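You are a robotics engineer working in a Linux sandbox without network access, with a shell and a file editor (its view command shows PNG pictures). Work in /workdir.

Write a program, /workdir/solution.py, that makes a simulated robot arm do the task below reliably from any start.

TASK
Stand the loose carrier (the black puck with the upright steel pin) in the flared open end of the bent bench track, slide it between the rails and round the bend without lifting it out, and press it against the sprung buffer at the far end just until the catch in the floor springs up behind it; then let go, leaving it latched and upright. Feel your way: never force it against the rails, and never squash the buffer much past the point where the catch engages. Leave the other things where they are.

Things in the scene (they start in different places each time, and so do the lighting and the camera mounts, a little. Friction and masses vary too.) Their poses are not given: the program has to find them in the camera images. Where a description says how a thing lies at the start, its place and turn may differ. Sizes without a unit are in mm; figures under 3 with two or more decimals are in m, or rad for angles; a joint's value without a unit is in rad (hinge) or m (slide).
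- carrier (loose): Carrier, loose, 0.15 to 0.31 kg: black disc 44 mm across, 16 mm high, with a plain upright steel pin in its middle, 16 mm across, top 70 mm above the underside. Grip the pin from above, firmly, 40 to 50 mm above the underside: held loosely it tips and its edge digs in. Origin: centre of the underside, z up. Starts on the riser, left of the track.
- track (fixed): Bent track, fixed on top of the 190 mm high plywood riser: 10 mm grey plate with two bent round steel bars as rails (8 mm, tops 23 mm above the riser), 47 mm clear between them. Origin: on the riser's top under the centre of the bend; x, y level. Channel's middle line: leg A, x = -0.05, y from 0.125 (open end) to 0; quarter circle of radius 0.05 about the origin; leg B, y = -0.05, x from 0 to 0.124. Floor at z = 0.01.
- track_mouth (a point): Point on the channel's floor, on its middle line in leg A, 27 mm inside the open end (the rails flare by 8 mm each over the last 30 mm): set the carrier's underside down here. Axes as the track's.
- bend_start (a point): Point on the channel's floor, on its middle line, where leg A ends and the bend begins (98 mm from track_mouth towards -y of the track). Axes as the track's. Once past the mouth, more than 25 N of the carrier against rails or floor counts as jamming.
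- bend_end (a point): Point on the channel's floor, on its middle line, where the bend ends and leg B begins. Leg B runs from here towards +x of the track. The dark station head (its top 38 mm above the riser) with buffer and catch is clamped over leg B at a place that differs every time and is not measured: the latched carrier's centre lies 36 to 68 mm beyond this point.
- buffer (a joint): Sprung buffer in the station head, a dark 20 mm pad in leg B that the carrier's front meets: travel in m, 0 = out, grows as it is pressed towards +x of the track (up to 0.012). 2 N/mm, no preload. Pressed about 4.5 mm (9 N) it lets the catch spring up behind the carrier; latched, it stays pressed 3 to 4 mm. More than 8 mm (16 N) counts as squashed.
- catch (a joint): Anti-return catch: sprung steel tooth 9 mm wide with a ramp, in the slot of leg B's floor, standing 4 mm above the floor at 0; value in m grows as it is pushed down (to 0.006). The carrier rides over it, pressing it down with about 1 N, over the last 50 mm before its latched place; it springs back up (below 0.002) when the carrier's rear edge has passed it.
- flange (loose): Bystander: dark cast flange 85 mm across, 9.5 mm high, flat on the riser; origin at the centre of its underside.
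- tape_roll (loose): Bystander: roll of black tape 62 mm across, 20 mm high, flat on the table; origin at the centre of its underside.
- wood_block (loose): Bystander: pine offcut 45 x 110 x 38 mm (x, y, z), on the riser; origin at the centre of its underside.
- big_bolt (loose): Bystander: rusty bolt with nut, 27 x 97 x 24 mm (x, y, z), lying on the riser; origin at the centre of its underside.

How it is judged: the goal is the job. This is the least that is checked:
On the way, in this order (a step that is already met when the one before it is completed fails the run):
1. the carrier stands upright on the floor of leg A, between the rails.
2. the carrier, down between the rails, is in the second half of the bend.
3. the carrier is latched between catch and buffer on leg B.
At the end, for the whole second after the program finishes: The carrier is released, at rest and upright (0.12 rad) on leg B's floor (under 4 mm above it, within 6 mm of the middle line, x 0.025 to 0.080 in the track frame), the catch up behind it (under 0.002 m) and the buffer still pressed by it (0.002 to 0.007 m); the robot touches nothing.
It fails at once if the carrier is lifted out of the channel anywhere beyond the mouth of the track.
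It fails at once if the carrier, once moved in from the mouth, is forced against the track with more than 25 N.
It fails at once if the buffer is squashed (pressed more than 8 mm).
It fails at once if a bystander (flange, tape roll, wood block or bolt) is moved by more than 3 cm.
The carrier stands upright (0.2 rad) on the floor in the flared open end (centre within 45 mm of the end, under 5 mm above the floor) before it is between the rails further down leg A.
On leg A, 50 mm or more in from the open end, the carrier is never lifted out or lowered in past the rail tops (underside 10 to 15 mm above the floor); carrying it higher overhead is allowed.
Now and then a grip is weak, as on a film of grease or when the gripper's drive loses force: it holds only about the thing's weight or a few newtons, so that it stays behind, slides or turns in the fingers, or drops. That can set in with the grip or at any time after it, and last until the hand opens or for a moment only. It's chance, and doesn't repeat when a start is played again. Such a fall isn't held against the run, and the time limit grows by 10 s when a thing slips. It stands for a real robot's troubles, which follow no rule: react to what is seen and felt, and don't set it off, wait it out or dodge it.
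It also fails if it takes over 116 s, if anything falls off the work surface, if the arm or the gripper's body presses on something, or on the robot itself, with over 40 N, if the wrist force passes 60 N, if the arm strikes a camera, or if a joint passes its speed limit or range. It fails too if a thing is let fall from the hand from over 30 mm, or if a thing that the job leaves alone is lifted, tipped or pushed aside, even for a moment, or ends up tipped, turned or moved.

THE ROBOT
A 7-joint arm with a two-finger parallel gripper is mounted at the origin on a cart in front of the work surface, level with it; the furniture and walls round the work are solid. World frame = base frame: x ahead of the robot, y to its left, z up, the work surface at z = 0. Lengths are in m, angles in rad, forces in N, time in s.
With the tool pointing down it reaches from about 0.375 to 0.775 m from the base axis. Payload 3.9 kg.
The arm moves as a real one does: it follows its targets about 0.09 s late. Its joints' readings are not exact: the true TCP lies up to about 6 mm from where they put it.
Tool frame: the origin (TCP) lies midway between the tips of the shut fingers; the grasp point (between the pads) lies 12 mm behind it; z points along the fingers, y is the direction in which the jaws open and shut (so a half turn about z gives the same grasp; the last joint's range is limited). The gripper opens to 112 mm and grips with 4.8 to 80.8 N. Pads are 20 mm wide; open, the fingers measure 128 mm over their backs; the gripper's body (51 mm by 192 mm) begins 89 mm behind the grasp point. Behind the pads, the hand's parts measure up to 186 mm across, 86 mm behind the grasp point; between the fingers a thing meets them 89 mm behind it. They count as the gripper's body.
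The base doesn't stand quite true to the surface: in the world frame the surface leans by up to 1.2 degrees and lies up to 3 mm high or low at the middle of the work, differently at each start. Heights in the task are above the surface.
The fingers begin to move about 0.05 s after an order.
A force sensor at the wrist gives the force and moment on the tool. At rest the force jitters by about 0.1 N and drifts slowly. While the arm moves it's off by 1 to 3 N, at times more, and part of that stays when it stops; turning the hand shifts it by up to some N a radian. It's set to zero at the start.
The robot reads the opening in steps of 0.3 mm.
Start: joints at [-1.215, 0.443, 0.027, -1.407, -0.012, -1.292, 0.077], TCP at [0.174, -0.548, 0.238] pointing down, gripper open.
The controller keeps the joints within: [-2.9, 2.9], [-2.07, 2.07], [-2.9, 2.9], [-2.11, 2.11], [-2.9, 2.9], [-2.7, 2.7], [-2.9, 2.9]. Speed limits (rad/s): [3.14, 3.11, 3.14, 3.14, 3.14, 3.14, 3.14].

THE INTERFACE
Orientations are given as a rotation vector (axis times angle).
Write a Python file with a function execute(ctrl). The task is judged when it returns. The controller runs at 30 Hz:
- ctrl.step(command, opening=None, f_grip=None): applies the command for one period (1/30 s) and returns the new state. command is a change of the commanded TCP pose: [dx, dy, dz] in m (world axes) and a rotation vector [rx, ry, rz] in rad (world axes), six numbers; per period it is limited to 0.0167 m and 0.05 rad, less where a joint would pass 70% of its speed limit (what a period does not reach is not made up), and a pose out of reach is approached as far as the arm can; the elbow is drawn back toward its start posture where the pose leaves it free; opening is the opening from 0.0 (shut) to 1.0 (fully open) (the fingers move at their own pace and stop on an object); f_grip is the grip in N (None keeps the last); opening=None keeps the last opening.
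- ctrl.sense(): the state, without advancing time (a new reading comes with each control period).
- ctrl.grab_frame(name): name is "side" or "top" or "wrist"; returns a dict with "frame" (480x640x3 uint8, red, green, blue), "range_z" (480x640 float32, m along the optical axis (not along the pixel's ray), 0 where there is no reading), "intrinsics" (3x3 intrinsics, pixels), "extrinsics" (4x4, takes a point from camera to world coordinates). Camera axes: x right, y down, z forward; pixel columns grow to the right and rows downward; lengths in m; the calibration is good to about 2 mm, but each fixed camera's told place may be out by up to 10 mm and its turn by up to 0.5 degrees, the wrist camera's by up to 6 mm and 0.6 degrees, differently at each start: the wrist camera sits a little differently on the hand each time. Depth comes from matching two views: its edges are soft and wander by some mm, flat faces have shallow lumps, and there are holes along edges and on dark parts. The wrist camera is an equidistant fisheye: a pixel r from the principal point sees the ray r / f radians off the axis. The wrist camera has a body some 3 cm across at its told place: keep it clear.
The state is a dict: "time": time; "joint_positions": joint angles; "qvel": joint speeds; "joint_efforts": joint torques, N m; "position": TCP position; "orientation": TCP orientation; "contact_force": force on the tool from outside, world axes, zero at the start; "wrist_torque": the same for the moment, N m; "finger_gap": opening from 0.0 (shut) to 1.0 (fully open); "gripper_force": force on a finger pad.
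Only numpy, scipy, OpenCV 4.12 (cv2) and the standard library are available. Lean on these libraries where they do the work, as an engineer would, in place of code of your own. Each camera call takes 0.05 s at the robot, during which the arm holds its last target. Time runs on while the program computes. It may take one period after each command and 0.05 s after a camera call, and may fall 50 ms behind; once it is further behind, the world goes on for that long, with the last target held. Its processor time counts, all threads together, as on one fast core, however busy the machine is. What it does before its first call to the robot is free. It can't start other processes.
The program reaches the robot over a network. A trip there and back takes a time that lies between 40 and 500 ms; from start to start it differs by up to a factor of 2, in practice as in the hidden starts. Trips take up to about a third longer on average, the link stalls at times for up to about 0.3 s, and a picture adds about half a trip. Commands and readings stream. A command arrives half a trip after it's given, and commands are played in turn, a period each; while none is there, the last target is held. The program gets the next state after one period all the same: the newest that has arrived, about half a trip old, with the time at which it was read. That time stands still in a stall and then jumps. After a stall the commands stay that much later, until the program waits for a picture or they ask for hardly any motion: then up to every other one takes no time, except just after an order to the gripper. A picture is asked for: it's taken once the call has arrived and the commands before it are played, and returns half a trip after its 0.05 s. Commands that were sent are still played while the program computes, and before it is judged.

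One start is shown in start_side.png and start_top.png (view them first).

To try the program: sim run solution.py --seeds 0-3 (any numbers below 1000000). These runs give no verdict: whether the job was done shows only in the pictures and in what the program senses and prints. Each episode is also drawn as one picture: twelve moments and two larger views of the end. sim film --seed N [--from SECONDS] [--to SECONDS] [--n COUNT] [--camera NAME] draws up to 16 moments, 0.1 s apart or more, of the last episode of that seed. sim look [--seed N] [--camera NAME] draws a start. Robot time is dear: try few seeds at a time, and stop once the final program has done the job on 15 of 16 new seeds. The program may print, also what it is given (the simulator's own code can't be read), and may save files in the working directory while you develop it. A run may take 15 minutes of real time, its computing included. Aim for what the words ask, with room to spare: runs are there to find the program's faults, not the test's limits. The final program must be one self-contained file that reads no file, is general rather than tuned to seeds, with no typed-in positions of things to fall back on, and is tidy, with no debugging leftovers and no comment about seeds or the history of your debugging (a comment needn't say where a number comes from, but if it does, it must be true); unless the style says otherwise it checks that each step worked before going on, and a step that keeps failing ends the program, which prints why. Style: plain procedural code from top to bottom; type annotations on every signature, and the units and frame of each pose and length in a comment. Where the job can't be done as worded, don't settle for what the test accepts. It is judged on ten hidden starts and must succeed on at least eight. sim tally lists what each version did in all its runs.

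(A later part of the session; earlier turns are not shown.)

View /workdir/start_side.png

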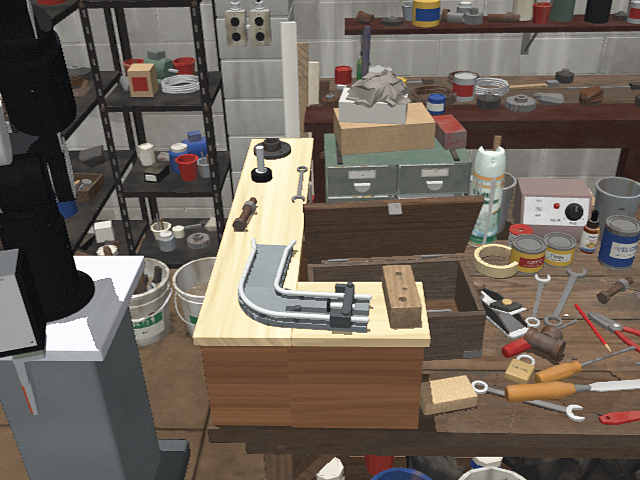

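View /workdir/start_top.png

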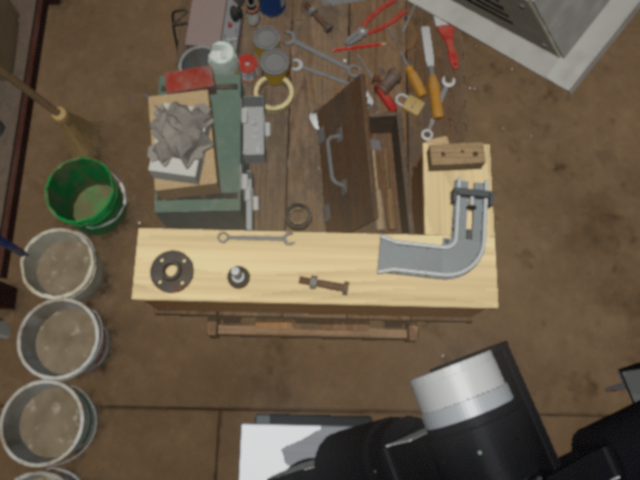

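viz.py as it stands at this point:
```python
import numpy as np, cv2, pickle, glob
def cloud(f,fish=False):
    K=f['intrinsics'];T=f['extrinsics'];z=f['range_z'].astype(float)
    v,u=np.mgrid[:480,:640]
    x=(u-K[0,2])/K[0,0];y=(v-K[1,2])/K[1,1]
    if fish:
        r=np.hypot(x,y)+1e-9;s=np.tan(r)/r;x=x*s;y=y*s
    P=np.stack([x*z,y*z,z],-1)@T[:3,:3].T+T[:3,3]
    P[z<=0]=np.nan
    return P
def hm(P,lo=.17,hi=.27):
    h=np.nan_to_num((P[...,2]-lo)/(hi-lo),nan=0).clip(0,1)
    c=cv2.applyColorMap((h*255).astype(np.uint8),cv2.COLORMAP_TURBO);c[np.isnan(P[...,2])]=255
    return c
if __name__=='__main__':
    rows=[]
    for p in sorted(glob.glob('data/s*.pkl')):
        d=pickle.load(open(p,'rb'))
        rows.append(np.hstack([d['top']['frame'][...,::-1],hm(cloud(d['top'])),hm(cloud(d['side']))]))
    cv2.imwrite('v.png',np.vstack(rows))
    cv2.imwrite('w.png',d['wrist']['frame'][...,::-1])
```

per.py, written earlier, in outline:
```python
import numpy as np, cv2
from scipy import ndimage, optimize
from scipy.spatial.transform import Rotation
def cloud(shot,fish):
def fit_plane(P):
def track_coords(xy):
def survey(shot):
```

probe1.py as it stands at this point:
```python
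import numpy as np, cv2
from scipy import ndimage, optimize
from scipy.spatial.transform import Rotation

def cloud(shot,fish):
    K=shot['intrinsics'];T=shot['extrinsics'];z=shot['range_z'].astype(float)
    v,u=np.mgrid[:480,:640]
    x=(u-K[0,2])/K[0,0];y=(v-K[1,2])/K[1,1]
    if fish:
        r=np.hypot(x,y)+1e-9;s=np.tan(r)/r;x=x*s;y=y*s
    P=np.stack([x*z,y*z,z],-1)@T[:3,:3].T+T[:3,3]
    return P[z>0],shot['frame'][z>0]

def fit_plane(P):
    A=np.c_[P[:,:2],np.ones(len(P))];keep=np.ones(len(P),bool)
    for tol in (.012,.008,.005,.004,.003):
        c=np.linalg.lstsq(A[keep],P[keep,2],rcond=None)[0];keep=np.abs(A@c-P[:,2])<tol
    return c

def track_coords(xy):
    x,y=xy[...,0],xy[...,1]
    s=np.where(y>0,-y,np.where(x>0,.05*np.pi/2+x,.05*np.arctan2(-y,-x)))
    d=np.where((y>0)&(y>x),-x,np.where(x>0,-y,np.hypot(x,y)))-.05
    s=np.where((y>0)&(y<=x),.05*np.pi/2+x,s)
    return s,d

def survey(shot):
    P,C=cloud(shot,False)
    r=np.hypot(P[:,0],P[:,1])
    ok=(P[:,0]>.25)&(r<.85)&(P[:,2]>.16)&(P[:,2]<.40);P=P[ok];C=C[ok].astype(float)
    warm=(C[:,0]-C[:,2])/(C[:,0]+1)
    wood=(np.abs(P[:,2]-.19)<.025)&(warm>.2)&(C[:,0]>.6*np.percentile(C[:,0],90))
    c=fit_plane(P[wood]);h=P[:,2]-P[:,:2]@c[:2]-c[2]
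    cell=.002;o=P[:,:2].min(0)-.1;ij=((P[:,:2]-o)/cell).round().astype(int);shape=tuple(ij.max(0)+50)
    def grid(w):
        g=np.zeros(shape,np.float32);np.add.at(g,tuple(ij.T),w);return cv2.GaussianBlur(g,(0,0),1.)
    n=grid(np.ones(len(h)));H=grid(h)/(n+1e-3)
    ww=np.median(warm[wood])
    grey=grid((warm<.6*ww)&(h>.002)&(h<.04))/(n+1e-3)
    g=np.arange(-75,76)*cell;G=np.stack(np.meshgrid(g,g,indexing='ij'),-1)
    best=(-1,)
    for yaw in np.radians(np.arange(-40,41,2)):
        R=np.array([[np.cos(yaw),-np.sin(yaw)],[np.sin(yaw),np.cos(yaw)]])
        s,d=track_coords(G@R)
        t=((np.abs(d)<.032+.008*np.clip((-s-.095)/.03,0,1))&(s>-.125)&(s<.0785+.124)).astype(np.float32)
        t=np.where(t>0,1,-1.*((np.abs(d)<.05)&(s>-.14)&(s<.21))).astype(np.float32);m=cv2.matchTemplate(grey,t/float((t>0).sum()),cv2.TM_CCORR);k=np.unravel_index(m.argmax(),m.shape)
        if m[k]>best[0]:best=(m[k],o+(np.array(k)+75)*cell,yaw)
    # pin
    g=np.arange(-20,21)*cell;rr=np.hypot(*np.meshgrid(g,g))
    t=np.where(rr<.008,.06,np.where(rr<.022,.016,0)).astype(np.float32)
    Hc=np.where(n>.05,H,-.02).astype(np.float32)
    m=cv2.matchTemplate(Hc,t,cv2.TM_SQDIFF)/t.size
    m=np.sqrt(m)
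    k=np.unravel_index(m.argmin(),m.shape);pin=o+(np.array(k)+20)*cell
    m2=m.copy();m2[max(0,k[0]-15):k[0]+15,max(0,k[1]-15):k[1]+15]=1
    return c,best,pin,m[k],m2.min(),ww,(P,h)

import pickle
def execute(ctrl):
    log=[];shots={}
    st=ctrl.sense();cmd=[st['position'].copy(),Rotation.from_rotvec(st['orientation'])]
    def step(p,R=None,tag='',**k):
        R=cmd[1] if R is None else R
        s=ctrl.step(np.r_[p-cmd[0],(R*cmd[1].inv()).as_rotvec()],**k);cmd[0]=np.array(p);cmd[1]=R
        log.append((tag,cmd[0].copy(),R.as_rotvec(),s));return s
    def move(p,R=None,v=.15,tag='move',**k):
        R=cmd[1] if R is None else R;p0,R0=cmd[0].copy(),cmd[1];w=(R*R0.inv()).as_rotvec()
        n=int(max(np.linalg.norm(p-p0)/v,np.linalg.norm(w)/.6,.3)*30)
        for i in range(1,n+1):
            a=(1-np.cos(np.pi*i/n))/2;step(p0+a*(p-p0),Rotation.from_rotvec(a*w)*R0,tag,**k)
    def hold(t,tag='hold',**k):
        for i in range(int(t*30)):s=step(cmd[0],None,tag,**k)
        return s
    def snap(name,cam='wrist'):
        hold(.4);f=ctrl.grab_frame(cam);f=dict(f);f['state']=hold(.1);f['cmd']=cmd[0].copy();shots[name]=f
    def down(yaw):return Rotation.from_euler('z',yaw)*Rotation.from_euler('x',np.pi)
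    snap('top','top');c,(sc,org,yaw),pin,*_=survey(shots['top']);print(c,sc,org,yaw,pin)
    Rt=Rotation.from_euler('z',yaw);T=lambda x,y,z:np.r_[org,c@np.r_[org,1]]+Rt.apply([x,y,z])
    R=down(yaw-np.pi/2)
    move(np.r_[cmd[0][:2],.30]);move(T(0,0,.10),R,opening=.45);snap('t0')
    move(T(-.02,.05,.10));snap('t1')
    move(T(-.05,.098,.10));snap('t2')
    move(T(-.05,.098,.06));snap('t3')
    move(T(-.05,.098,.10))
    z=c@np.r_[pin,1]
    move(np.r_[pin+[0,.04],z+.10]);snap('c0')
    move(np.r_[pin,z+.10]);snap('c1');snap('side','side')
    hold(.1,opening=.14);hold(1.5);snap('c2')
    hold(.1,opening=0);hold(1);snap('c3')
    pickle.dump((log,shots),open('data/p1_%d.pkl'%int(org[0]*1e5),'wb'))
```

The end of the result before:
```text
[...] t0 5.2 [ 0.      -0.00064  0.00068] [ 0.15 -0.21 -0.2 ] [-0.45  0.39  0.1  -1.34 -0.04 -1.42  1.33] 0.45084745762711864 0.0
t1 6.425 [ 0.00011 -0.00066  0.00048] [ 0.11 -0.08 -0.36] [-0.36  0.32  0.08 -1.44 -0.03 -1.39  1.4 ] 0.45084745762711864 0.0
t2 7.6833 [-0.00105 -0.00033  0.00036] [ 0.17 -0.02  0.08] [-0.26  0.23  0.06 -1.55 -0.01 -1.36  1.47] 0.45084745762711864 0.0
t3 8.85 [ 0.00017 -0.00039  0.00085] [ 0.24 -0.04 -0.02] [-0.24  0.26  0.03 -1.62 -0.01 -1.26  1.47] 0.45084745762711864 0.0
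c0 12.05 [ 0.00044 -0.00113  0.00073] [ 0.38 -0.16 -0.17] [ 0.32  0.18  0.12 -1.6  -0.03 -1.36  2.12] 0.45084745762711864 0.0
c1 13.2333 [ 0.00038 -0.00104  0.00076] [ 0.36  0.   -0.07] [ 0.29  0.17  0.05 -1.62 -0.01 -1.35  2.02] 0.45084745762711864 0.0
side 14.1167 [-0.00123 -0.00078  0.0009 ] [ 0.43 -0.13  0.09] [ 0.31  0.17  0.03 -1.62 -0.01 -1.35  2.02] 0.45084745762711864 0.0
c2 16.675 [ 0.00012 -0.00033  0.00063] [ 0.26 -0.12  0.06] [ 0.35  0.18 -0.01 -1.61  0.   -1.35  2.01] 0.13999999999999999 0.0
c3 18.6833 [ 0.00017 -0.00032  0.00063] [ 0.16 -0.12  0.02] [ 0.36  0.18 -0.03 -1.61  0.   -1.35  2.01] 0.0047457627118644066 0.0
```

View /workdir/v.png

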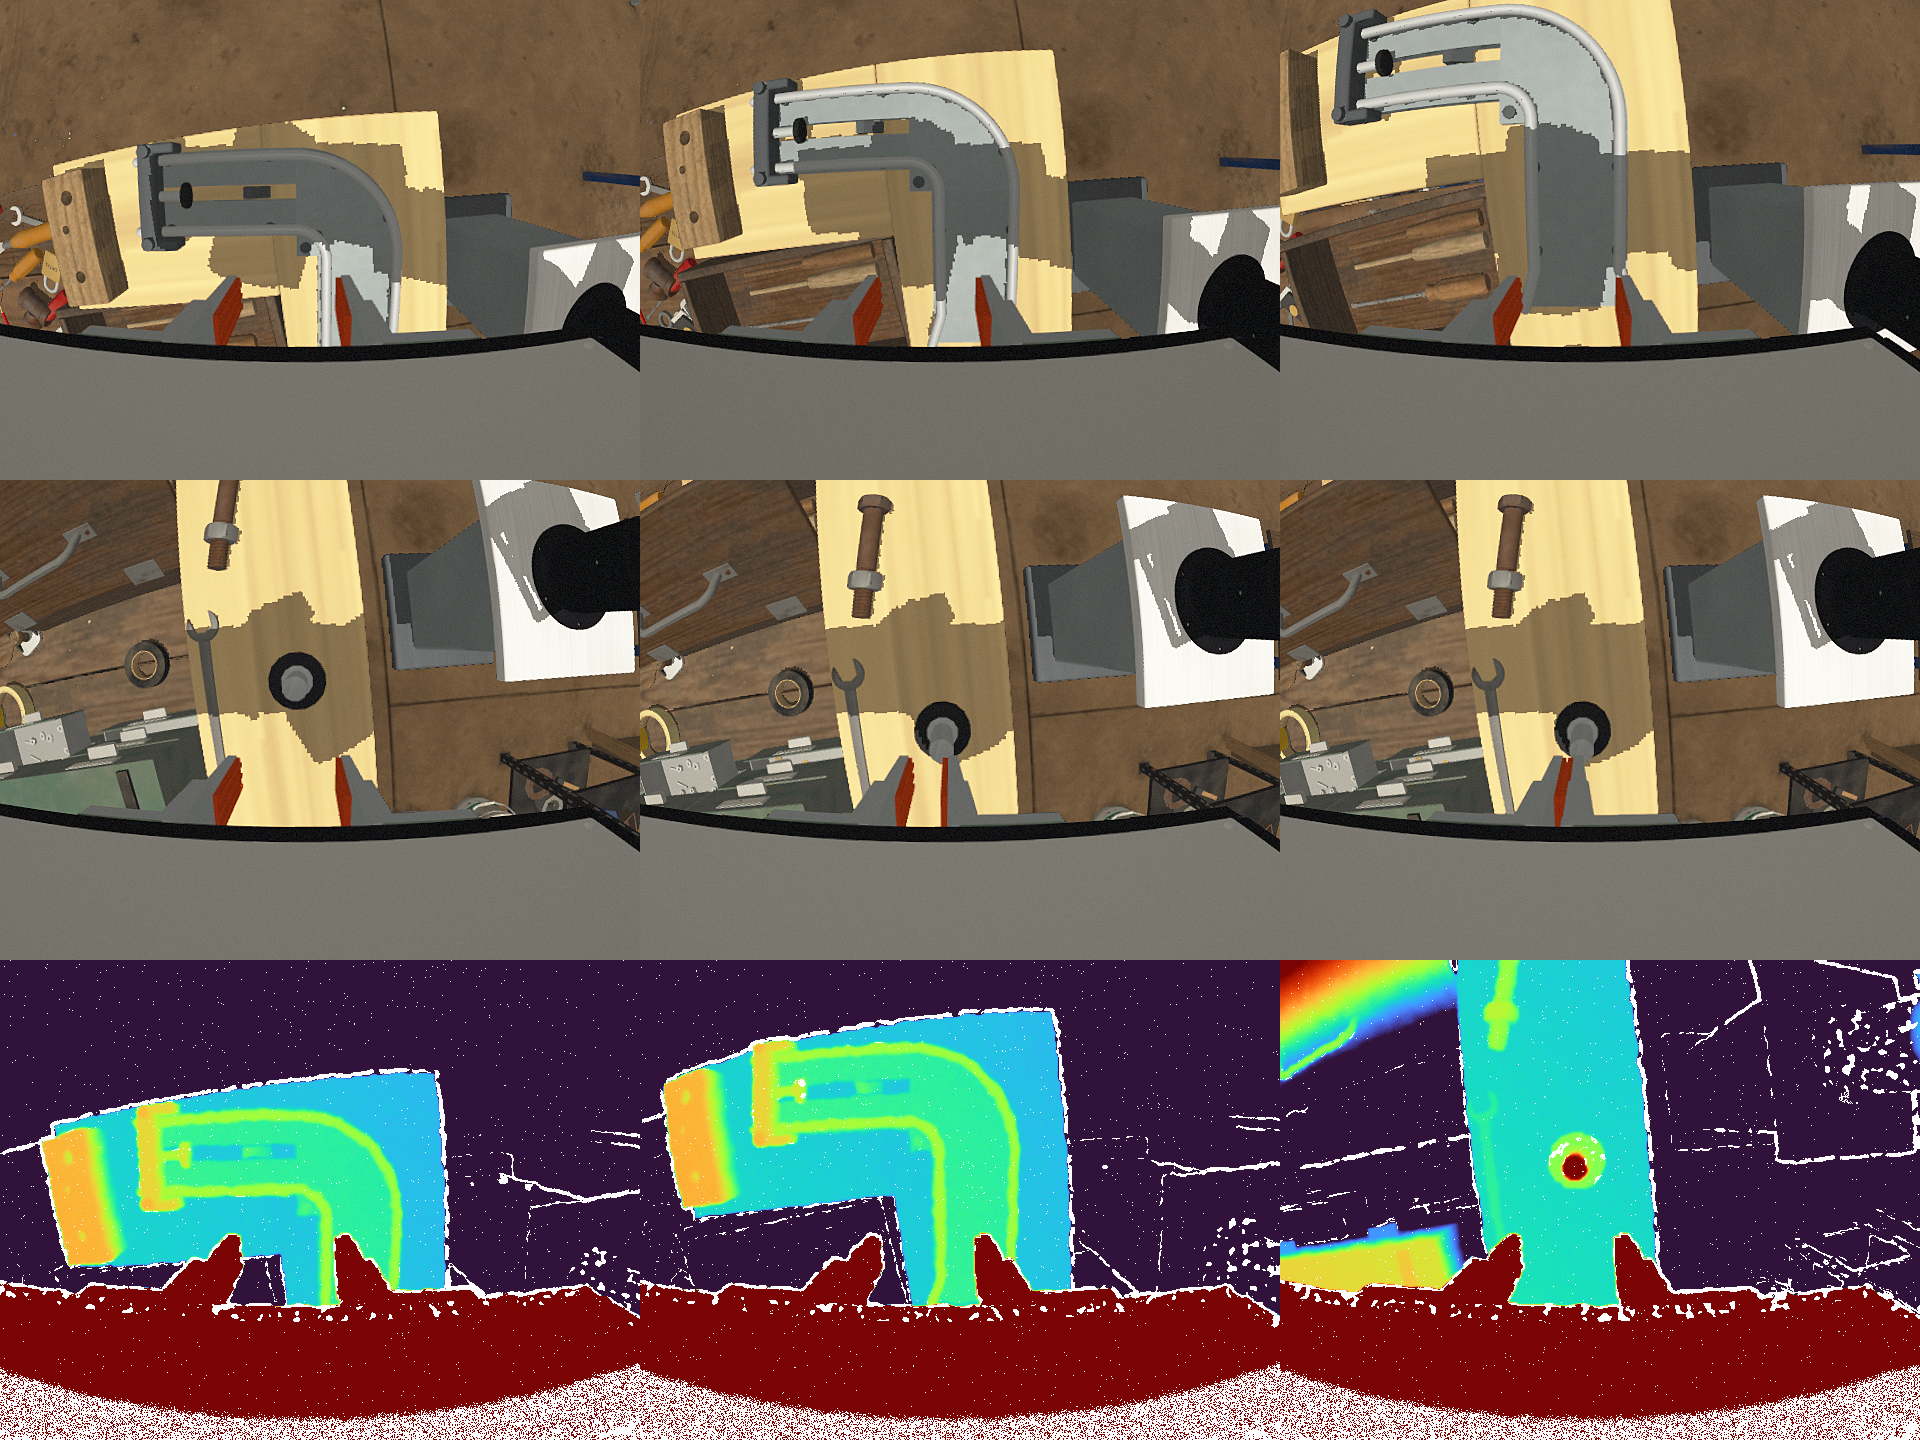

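```bash
cd /workdir; cat > v2.py <<'E'
from viz import *
import per
from scipy.spatial.transform import Rotation as Ro
from scipy import optimize
log,shots=pickle.load(open(glob.glob('data/p1*')[0],'rb'))
def scatter(a,b,C,lim,sc=8000):
    im=np.full((int((lim[3]-lim[2])*sc),int((lim[1]-lim[0])*sc),3),255,np.uint8)
    for x in np.arange(-.2,.2,.01):
        cv2.line(im,(int((x-lim[0])*sc),0),(int((x-lim[0])*sc),9999),(200,200,200) if abs(x)>1e-6 else (0,200,0));cv2.line(im,(0,int((x-lim[2])*sc)),(9999,int((x-lim[2])*sc)),(200,200,200) if abs(x)>1e-6 else (0,200,0))
    for x,y,c in zip(a,b,C):cv2.circle(im,(int((x-lim[0])*sc),int((y-lim[2])*sc)),1,tuple(int(k) for k in c[::-1]),-1)
    return im
if __name__=='__main__':
  rows=[]
  fs=[shots['c0'],shots['t0']]
  for p in sorted(glob.glob('data/s*.pkl')):
    d=pickle.load(open(p,'rb'));f=dict(d['wrist']);f['state']=d['s'];fs.append(f)
  for i,f in enumerate(fs):
    P,C=per.cloud(f,True);s=f['state'];R=Ro.from_rotvec(s['orientation']);Q=R.inv().apply(P-s['position'])
    E=f['extrinsics'];print('cam in tool',R.inv().apply(E[:3,3]-s['position']).round(4))
    ok=(np.abs(Q[:,0])<.03)&(Q[:,2]>-.07)&(Q[:,2]<.02)&(np.abs(Q[:,1])<.08);Q=Q[ok];C=C[ok]
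    if i in(0,2,3):rows.append(np.hstack([scatter(Q[:,1],Q[:,2],C,(-.08,.08,-.07,.02),6000),scatter(Q[:,0],Q[:,2],C,(-.03,.03,-.07,.02),6000)]))
  cv2.imwrite('v.png',np.vstack(rows))
  for k in ['t0','t1','t2','t3']:
    P,C=per.cloud(shots[k],True)
    p=np.array([.5107,-.245,.194,0,0,-.1])
    def loc(p,P):return Ro.from_rotvec(p[3:]).inv().apply(P-p[:3])
    Q=loc(p,P);s,d=per.track_coords(Q);ok=(np.abs(d)<.06)&(s>-.13)&(s<.21)&(Q[:,2]>-.02)&(Q[:,2]<.04);P=P[ok];C=C[ok]
    for it,tol in enumerate([.015,.008,.005,.005]):
        Q=loc(p,P);s,d=per.track_coords(Q)
        fl=(np.abs(d)<.012)&(s>-.11)&(s<.06)|(np.abs(np.abs(d)-.013)<.003)&(s>.06)&(s<.125)
        z0=np.median(Q[fl,2])-.01
        rail=(np.abs(np.abs(d)-.0275)<tol)&(s>-.09)&(s<.135)&(Q[:,2]-z0>.018)
        def res(p):
            Q=loc(p,P[rail]);s,d=per.track_coords(Q)
            return np.r_[np.abs(d)-.0275,loc(p,P[fl])[:,2]-.01]
        p=optimize.least_squares(res,p,loss='soft_l1',f_scale=.002).x
    print(k,p.round(4),rail.sum(),fl.sum())
    if k=='t1':
        Q=loc(p,P);s,d=per.track_coords(Q);a=(s>-.08)&(s<0);b=(s>.08)&(s<.12);c=(s>.06)&(np.abs(d)<.003)
        cv2.imwrite('w.png',np.vstack([scatter(d[a],-Q[a,2],C[a],(-.07,.07,-.04,.01)),scatter(d[b],-Q[b,2],C[b],(-.07,.07,-.04,.01)),scatter(Q[c,0],-Q[c,2],C[c],(-.01,.13,-.04,.01))[:,:1120]]))
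E
python3 v2.py
```

View /workdir/v.png

View /workdir/w.png

```text
cam in tool [ 0.0653  0.0151 -0.1905]
cam in tool [ 0.0657  0.015  -0.1908]
cam in tool [ 0.0654  0.0149 -0.1905]
cam in tool [ 0.0657  0.0149 -0.1909]
cam in tool [ 0.0654  0.0149 -0.1905]
cam in tool [ 0.0654  0.0149 -0.1905]
t0 [ 0.5095 -0.2413  0.1976  0.0099 -0.0172 -0.0979] 4719 4692
t1 [ 0.5093 -0.2403  0.1978  0.0085 -0.0164 -0.0973] 5375 7234
t2 [ 0.5086 -0.2393  0.1981  0.0075 -0.0157 -0.0982] 5475 8096
t3 [ 0.5081 -0.2389  0.1977  0.0079 -0.0153 -0.1005] 7580 10863
```

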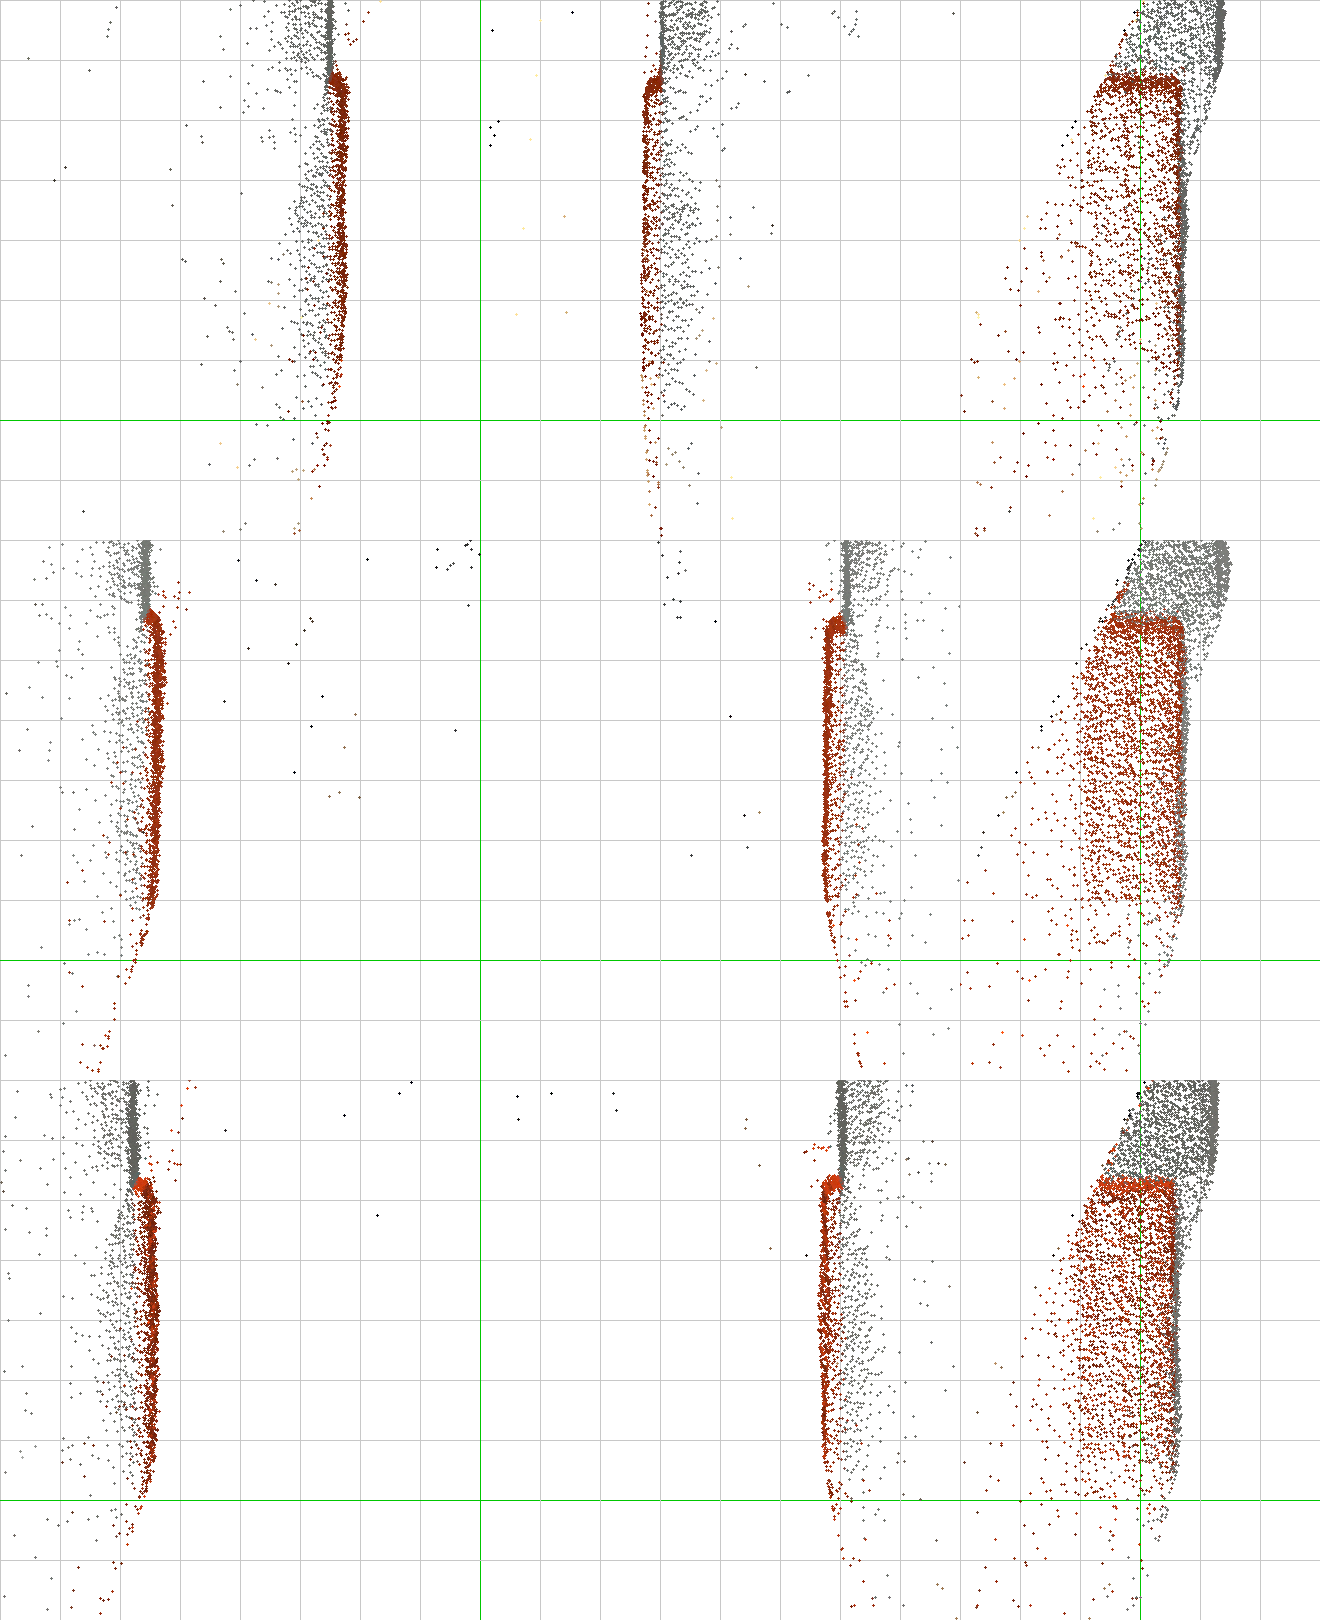

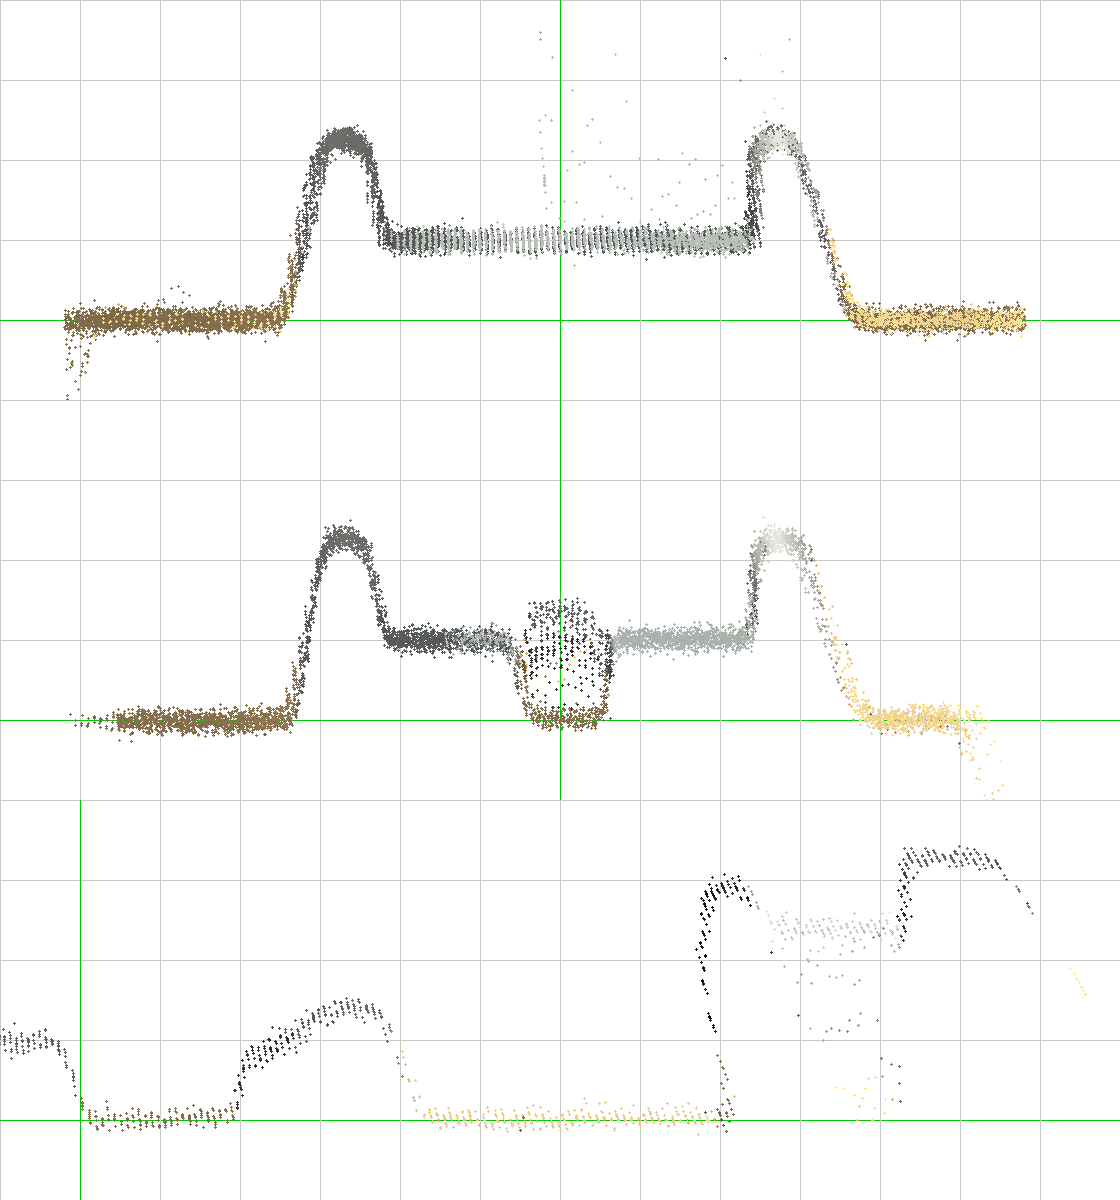

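```bash
cd /workdir; python3 - <<'E'
s=open('/workdir/probe1.py').read().split("    move(np.r_[cmd[0][:2],.30])")[0]
s+='''
    off=np.zeros(3)
    def wc(k):
        f=shots[k];P,C=cloud(f,True);return P-Rotation.from_rotvec(f['state']['orientation']).apply(off),C
    move(np.r_[cmd[0][:2],.30]);move(T(-.02,.05,.10),R,opening=.45);snap('t1')
    P,C=wc('t1');f=shots['t1'];Q=Rotation.from_rotvec(f['state']['orientation']).inv().apply(P-f['state']['position']);C=C.astype(float)
    red=(C[:,0]>2*C[:,1])&(np.abs(Q[:,0])<.025)&(np.abs(Q[:,1])<.04)&(Q[:,2]>-.045)&(Q[:,2]<-.015);Q=Q[red]
    off=np.array([np.percentile(Q[:,0],95)-.01,(np.median(Q[Q[:,1]>0,1])+np.median(Q[Q[:,1]<0,1]))/2,0]);print('off',off)
    def loc(p,P):return Rotation.from_rotvec(p[3:]).inv().apply(P-p[:3])
    def fit(k,p):
        P,C=wc(k)
        Q=loc(p,P);s,d=track_coords(Q);ok=(np.abs(d)<.06)&(s>-.13)&(s<.21)&(Q[:,2]>-.02)&(Q[:,2]<.04);P=P[ok][::3]
        for it,tol in enumerate([.015,.008,.005,.005]):
            Q=loc(p,P);s,d=track_coords(Q)
            fl=(np.abs(d)<.012)&(s>-.11)&(s<.06)|(np.abs(np.abs(d)-.013)<.003)&(s>.06)&(s<.125)
            z0=np.median(Q[fl,2])-.01
            rail=(np.abs(np.abs(d)-.0275)<tol)&(s>-.09)&(s<.135)&(Q[:,2]-z0>.018)
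            def res(p):
                Q=loc(p,P[rail]);s,d=track_coords(Q)
                return np.r_[np.abs(d)-.0275,loc(p,P[fl])[:,2]-.01]
            p=optimize.least_squares(res,p,loss='soft_l1',f_scale=.002).x
        return p
    p=fit('t1',np.r_[T(0,0,0),0,0,yaw]);print(p)
    Rt=Rotation.from_rotvec(p[3:]);T=lambda x,y,z:p[:3]+Rt.apply([x,y,z]);R=Rt*down(-np.pi/2)
    z=c@np.r_[pin,1]
    move(np.r_[pin+[0,.04],z+.10],R);snap('c0')
    P,C=wc('c0');r=np.linalg.norm(P[:,:2]-pin,axis=1);zb=np.median(P[(r<.05)&(r>.035),2]);top=P[(r<.03)&(np.abs(P[:,2]-zb-.07)<.005)].mean(0);print('top',top,zb)
    n=Rt.apply([0,0,1]);move(top+.02*n);hold(.3);move(top-.037*n,v=.06);snap('g0');hold(1.2,'close',opening=0,f_grip=70);snap('g1')
    move(top+.008*n,v=.05,tag='lift');snap('g2')
    move(T(-.05,.098,.078),v=.1,tag='carry');move(T(-.05,.098,.048),v=.05);snap('m0')
    def feel(d,lim,tag,v=.002,mx=.012):
        F0=hold(.3)['contact_force'];p0=cmd[0].copy()
        for i in range(int(mx/v*30)):
            s=step(cmd[0]+d*v/30,None,tag)
            if -(s['contact_force']-F0)@d>lim:break
        hold(.7,tag+'h');print(tag,loc(p,cmd[0]),loc(p,log[-1][3]['position']),log[-1][3]['contact_force']-F0)
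    feel(-n,4,'down');snap('m1')
    q=loc(p,cmd[0]);zz=q[2]+.001
    move(T(-.05,.098,zz));move(T(-.05,.05,zz),v=.012,tag='slide');snap('a0')
    ex=Rt.apply([1,0,0]);ey=Rt.apply([0,1,0])
    feel(ex,4,'latp');a=loc(p,cmd[0])[0];feel(-ex,9,'latm');b=loc(p,cmd[0])[0];x0=(a+b)/2
    move(T(x0,.05,zz));move(T(x0,0,zz),v=.012,tag='slide');snap('a1')
    def path(s):return np.array([-.05*np.cos(s/.05),-.05*np.sin(s/.05)]) if s<.0785 else np.array([s-.0785,-.05])
    o=np.array([x0+.05,0]);F0=np.zeros(3)
    for s_ in np.arange(0,.0785+.02,.008/30):
        F=Rt.inv().apply(log[-1][3]['contact_force'])[:2];nn=np.array([np.cos(min(s_/.05,1.57)),np.sin(min(s_/.05,1.57))])
        o=o+nn*(F@nn)*.0001/30*(abs(F@nn)>1)
        step(T(*(path(s_)+o),zz),None,'bend')
    snap('b0');feel(ex,10.5,'press',v=.003,mx=.06);snap('b1');snap('side','side')
    feel(-ex,12,'back',mx=.005);snap('b2');hold(1,opening=.3);snap('b3');move(cmd[0]+.06*n,v=.06);snap('b4');move(cmd[0]+.04*ey);snap('b5')
    move(cmd[0]-.08*ey,Rt*down(np.pi/2-.01));snap('b6')
    pickle.dump((log,shots,p,off),open('data/p2_%d.pkl'%int(org[0]*1e5),'wb'))
'''
s=s.replace("move(cmd[0]-.08*ey,Rt*down(np.pi/2-.01));snap('b6')","move(cmd[0]-.04*ey,Rt*down(0));snap('b6');move(cmd[0]-.04*ey,Rt*down(np.pi/2));snap('b7')")
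open('/workdir/probe2.py','w').write(s)
E
sim run probe2.py --seeds 1
```

```text
seed 1: stopped at 8.78 s: the program stopped with an error, or used up its computing time (8.78 s, 0.25 s of it while the program computed)
  peaks (forces smoothed over 0.04 s; joint_speed as a share of its limit): {'wrist_N': 1.89, 'joint_speed': 0.2}
  printed:
    /workdir/probe2.py:106: RuntimeWarning: Mean of empty slice.
      P,C=wc('c0');r=np.linalg.norm(P[:,:2]-pin,axis=1);zb=np.median(P[(r<.05)&(r>.035),2]);top=P[(r<.03)&(np.abs(P[:,2]-zb-.07)<.005)].mean(0);print('top',top,zb)
    numpy/_core/_methods.py:136: RuntimeWarning: invalid value encountered in divide
      ret = um.true_divide(
    Traceback (most recent call last):
      File "/workdir/probe2.py", line 107, in execute
        n=Rt.apply([0,0,1]);move(top+.02*n);hold(.3);move(top-.037*n,v=.06);snap('g0');hold(1.2,'close',opening=0,f_grip=70);snap('g1')
                            ~~~~^^^^^^^^^^^
      File "/workdir/probe2.py", line 68, in move
        n=int(max(np.linalg.norm(p-p0)/v,np.linalg.norm(w)/.6,.3)*30)
    ValueError: cannot convert float NaN to integer
    [-0.02079046  0.00460353  0.19518799] 0.85745054 [ 0.48408784 -0.22769343] 0.06981317007977318 [0.43808784 0.11830657]
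    off [-0.00180847 -0.00329807  0.        ]
    [ 0.49391272 -0.23871967  0.19606087 -0.00309992  0.00643651  0.08547784]
    top [nan nan nan] 0.4077583974844126
seed 1 drawn, picture: /workdir/pics/film_6_1.png
1 run
```

```bash
cd /workdir; sed -i "s/P,C=wc('c0');r=/P,C=wc('c0');P=P[(P[:,2]<z+.088)\&(P[:,2]>z-.03)];r=/" probe2.py; sim run probe2.py --seeds 1; cat > v3.py <<'E'
from viz import *
from scipy.spatial.transform import Rotation as Ro
log,shots,p,off=pickle.load(open(glob.glob('data/p2*')[0],'rb'))
ims=[shots[k]['frame'][...,::-1][:360] for k in ['g0','g2','m1','a1','b0','b1','b2','b4','b5']]
cv2.imwrite('v.png',np.vstack([np.hstack(ims[i:i+3]) for i in (0,3,6)]))
def plot(t,series,W=1800,H=260):
    out=[]
    for name,Y in series:
        Y=np.array(Y).reshape(len(t),-1);im=np.full((H,W,3),255,np.uint8);lo,hi=np.nanmin(Y),np.nanmax(Y)+1e-9
        X=((t-t[0])/(t[-1]-t[0])*(W-60)+50).astype(int);f=lambda y:(H-10-(y-lo)/(hi-lo)*(H-20))
        st=10**np.floor(np.log10((hi-lo)/2));st*=2 if (hi-lo)/st>12 else 1
        for y in np.arange(np.ceil(lo/st)*st,hi,st):cv2.line(im,(50,int(f(y))),(W,int(f(y))),(220,220,220));cv2.putText(im,'%.3g'%y,(0,int(f(y))),0,.4,(0,0,0))
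        for s in np.arange(np.ceil(t[0]),t[-1],2):x=int((s-t[0])/(t[-1]-t[0])*(W-60)+50);cv2.line(im,(x,0),(x,H),(220,220,220));cv2.putText(im,'%d'%s,(x,H-2),0,.4,(0,0,0))
        for j in range(Y.shape[1]):cv2.polylines(im,[np.c_[X,f(Y[:,j])].astype(np.int32)],False,[(0,0,255),(0,160,0),(255,0,0),(0,0,0)][j])
        cv2.putText(im,name,(60,15),0,.5,(0,0,0));out.append(im)
    return np.vstack(out)
if __name__=='__main__':
  R=Ro.from_rotvec(p[3:]).inv();L=[l for l in log if l[3]['time']>10]
  t=np.array([l[3]['time'] for l in L]);g=lambda k:np.array([l[3][k] for l in L]);c=R.apply(np.array([l[1] for l in L])-p[:3]);m=R.apply(g('position')-p[:3])
  cv2.imwrite('w.png',plot(t,[('F',R.apply(g('contact_force'))),('pos-cmd',((m-c)*1e3).clip(-5,5)),('pos',m*1e3),('z',(np.c_[m[:,2],c[:,2]]*1e3).clip(38,48)),('M',R.apply(g('wrist_torque'))),('grip',np.c_[g('gripper_force'),g('finger_gap')*112])]))
  last=None
  for l in log:
    if l[0]!=last:print(l[0],round(l[3]['time'],1),end='; ');last=l[0]
E
python3 v3.py
```

View /workdir/v.png

View /workdir/w.png

```text
seed 1: ran (88.48 s, 0.32 s of it while the program computed)
  peaks (forces smoothed over 0.04 s; joint_speed as a share of its limit): {'wrist_N': 25.42, 'joint_speed': 0.3}
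  printed:
    [-0.02079046  0.00460353  0.19518799] 0.85745054 [ 0.48408784 -0.22769343] 0.06981317007977318 [0.43808784 0.11830657]
    off [-0.0019343 -0.0034259  0.       ]
    [ 0.49390428 -0.23893772  0.1960962  -0.00246157  0.00573367  0.08808751]
    top [0.44501137 0.10606365 0.26528919] 0.19581511865568044
    down [-0.05        0.098       0.04146667] [-0.04986477  0.09769161  0.04303468] [-1.5131869   2.23046438 10.32251357]
    latp [-0.04646667  0.05        0.04246667] [-0.04857092  0.04940461  0.04307349] [-6.7792378  -1.23508011  3.17574667]
    latm [-0.05273333  0.05        0.04246667] [-0.04912219  0.04896163  0.04304881] [9.92722981 3.39805315 4.67394771]
    press [ 0.05780057 -0.04928032  0.04246667] [ 0.04915372 -0.05303137  0.04285012] [-11.78812135   1.60966395  -2.39781255]
    back [ 0.05280057 -0.04928032  0.04246667] [ 0.04885127 -0.05276777  0.04260496] [ 4.75250708 -0.82288826 11.21223943]
seed 1 drawn, picture: /workdir/pics/film_7_1.png
1 run
hold 0.0; move 1.0; hold 4.5; move 5.5; hold 7.8; move 8.7; hold 9.0; move 9.3; hold 10.3; close 11.2; hold 12.4; lift 13.3; hold 14.2; carry 15.1; move 17.6; hold 18.2; down 19.5; downh 22.8; hold 23.5; move 24.4; slide 24.7; hold 28.7; latp 29.9; latph 31.7; hold 32.4; latm 32.7; latmh 35.8; move 36.5; slide 36.8; hold 41.0; bend 42.0; hold 54.3; press 55.5; pressh 68.0; hold 68.7; back 70.8; backh 73.2; hold 74.0; move 76.7; hold 77.7; move 78.6; hold 78.9; move 79.8; hold 82.4; move 83.4; hold 86.0;
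```

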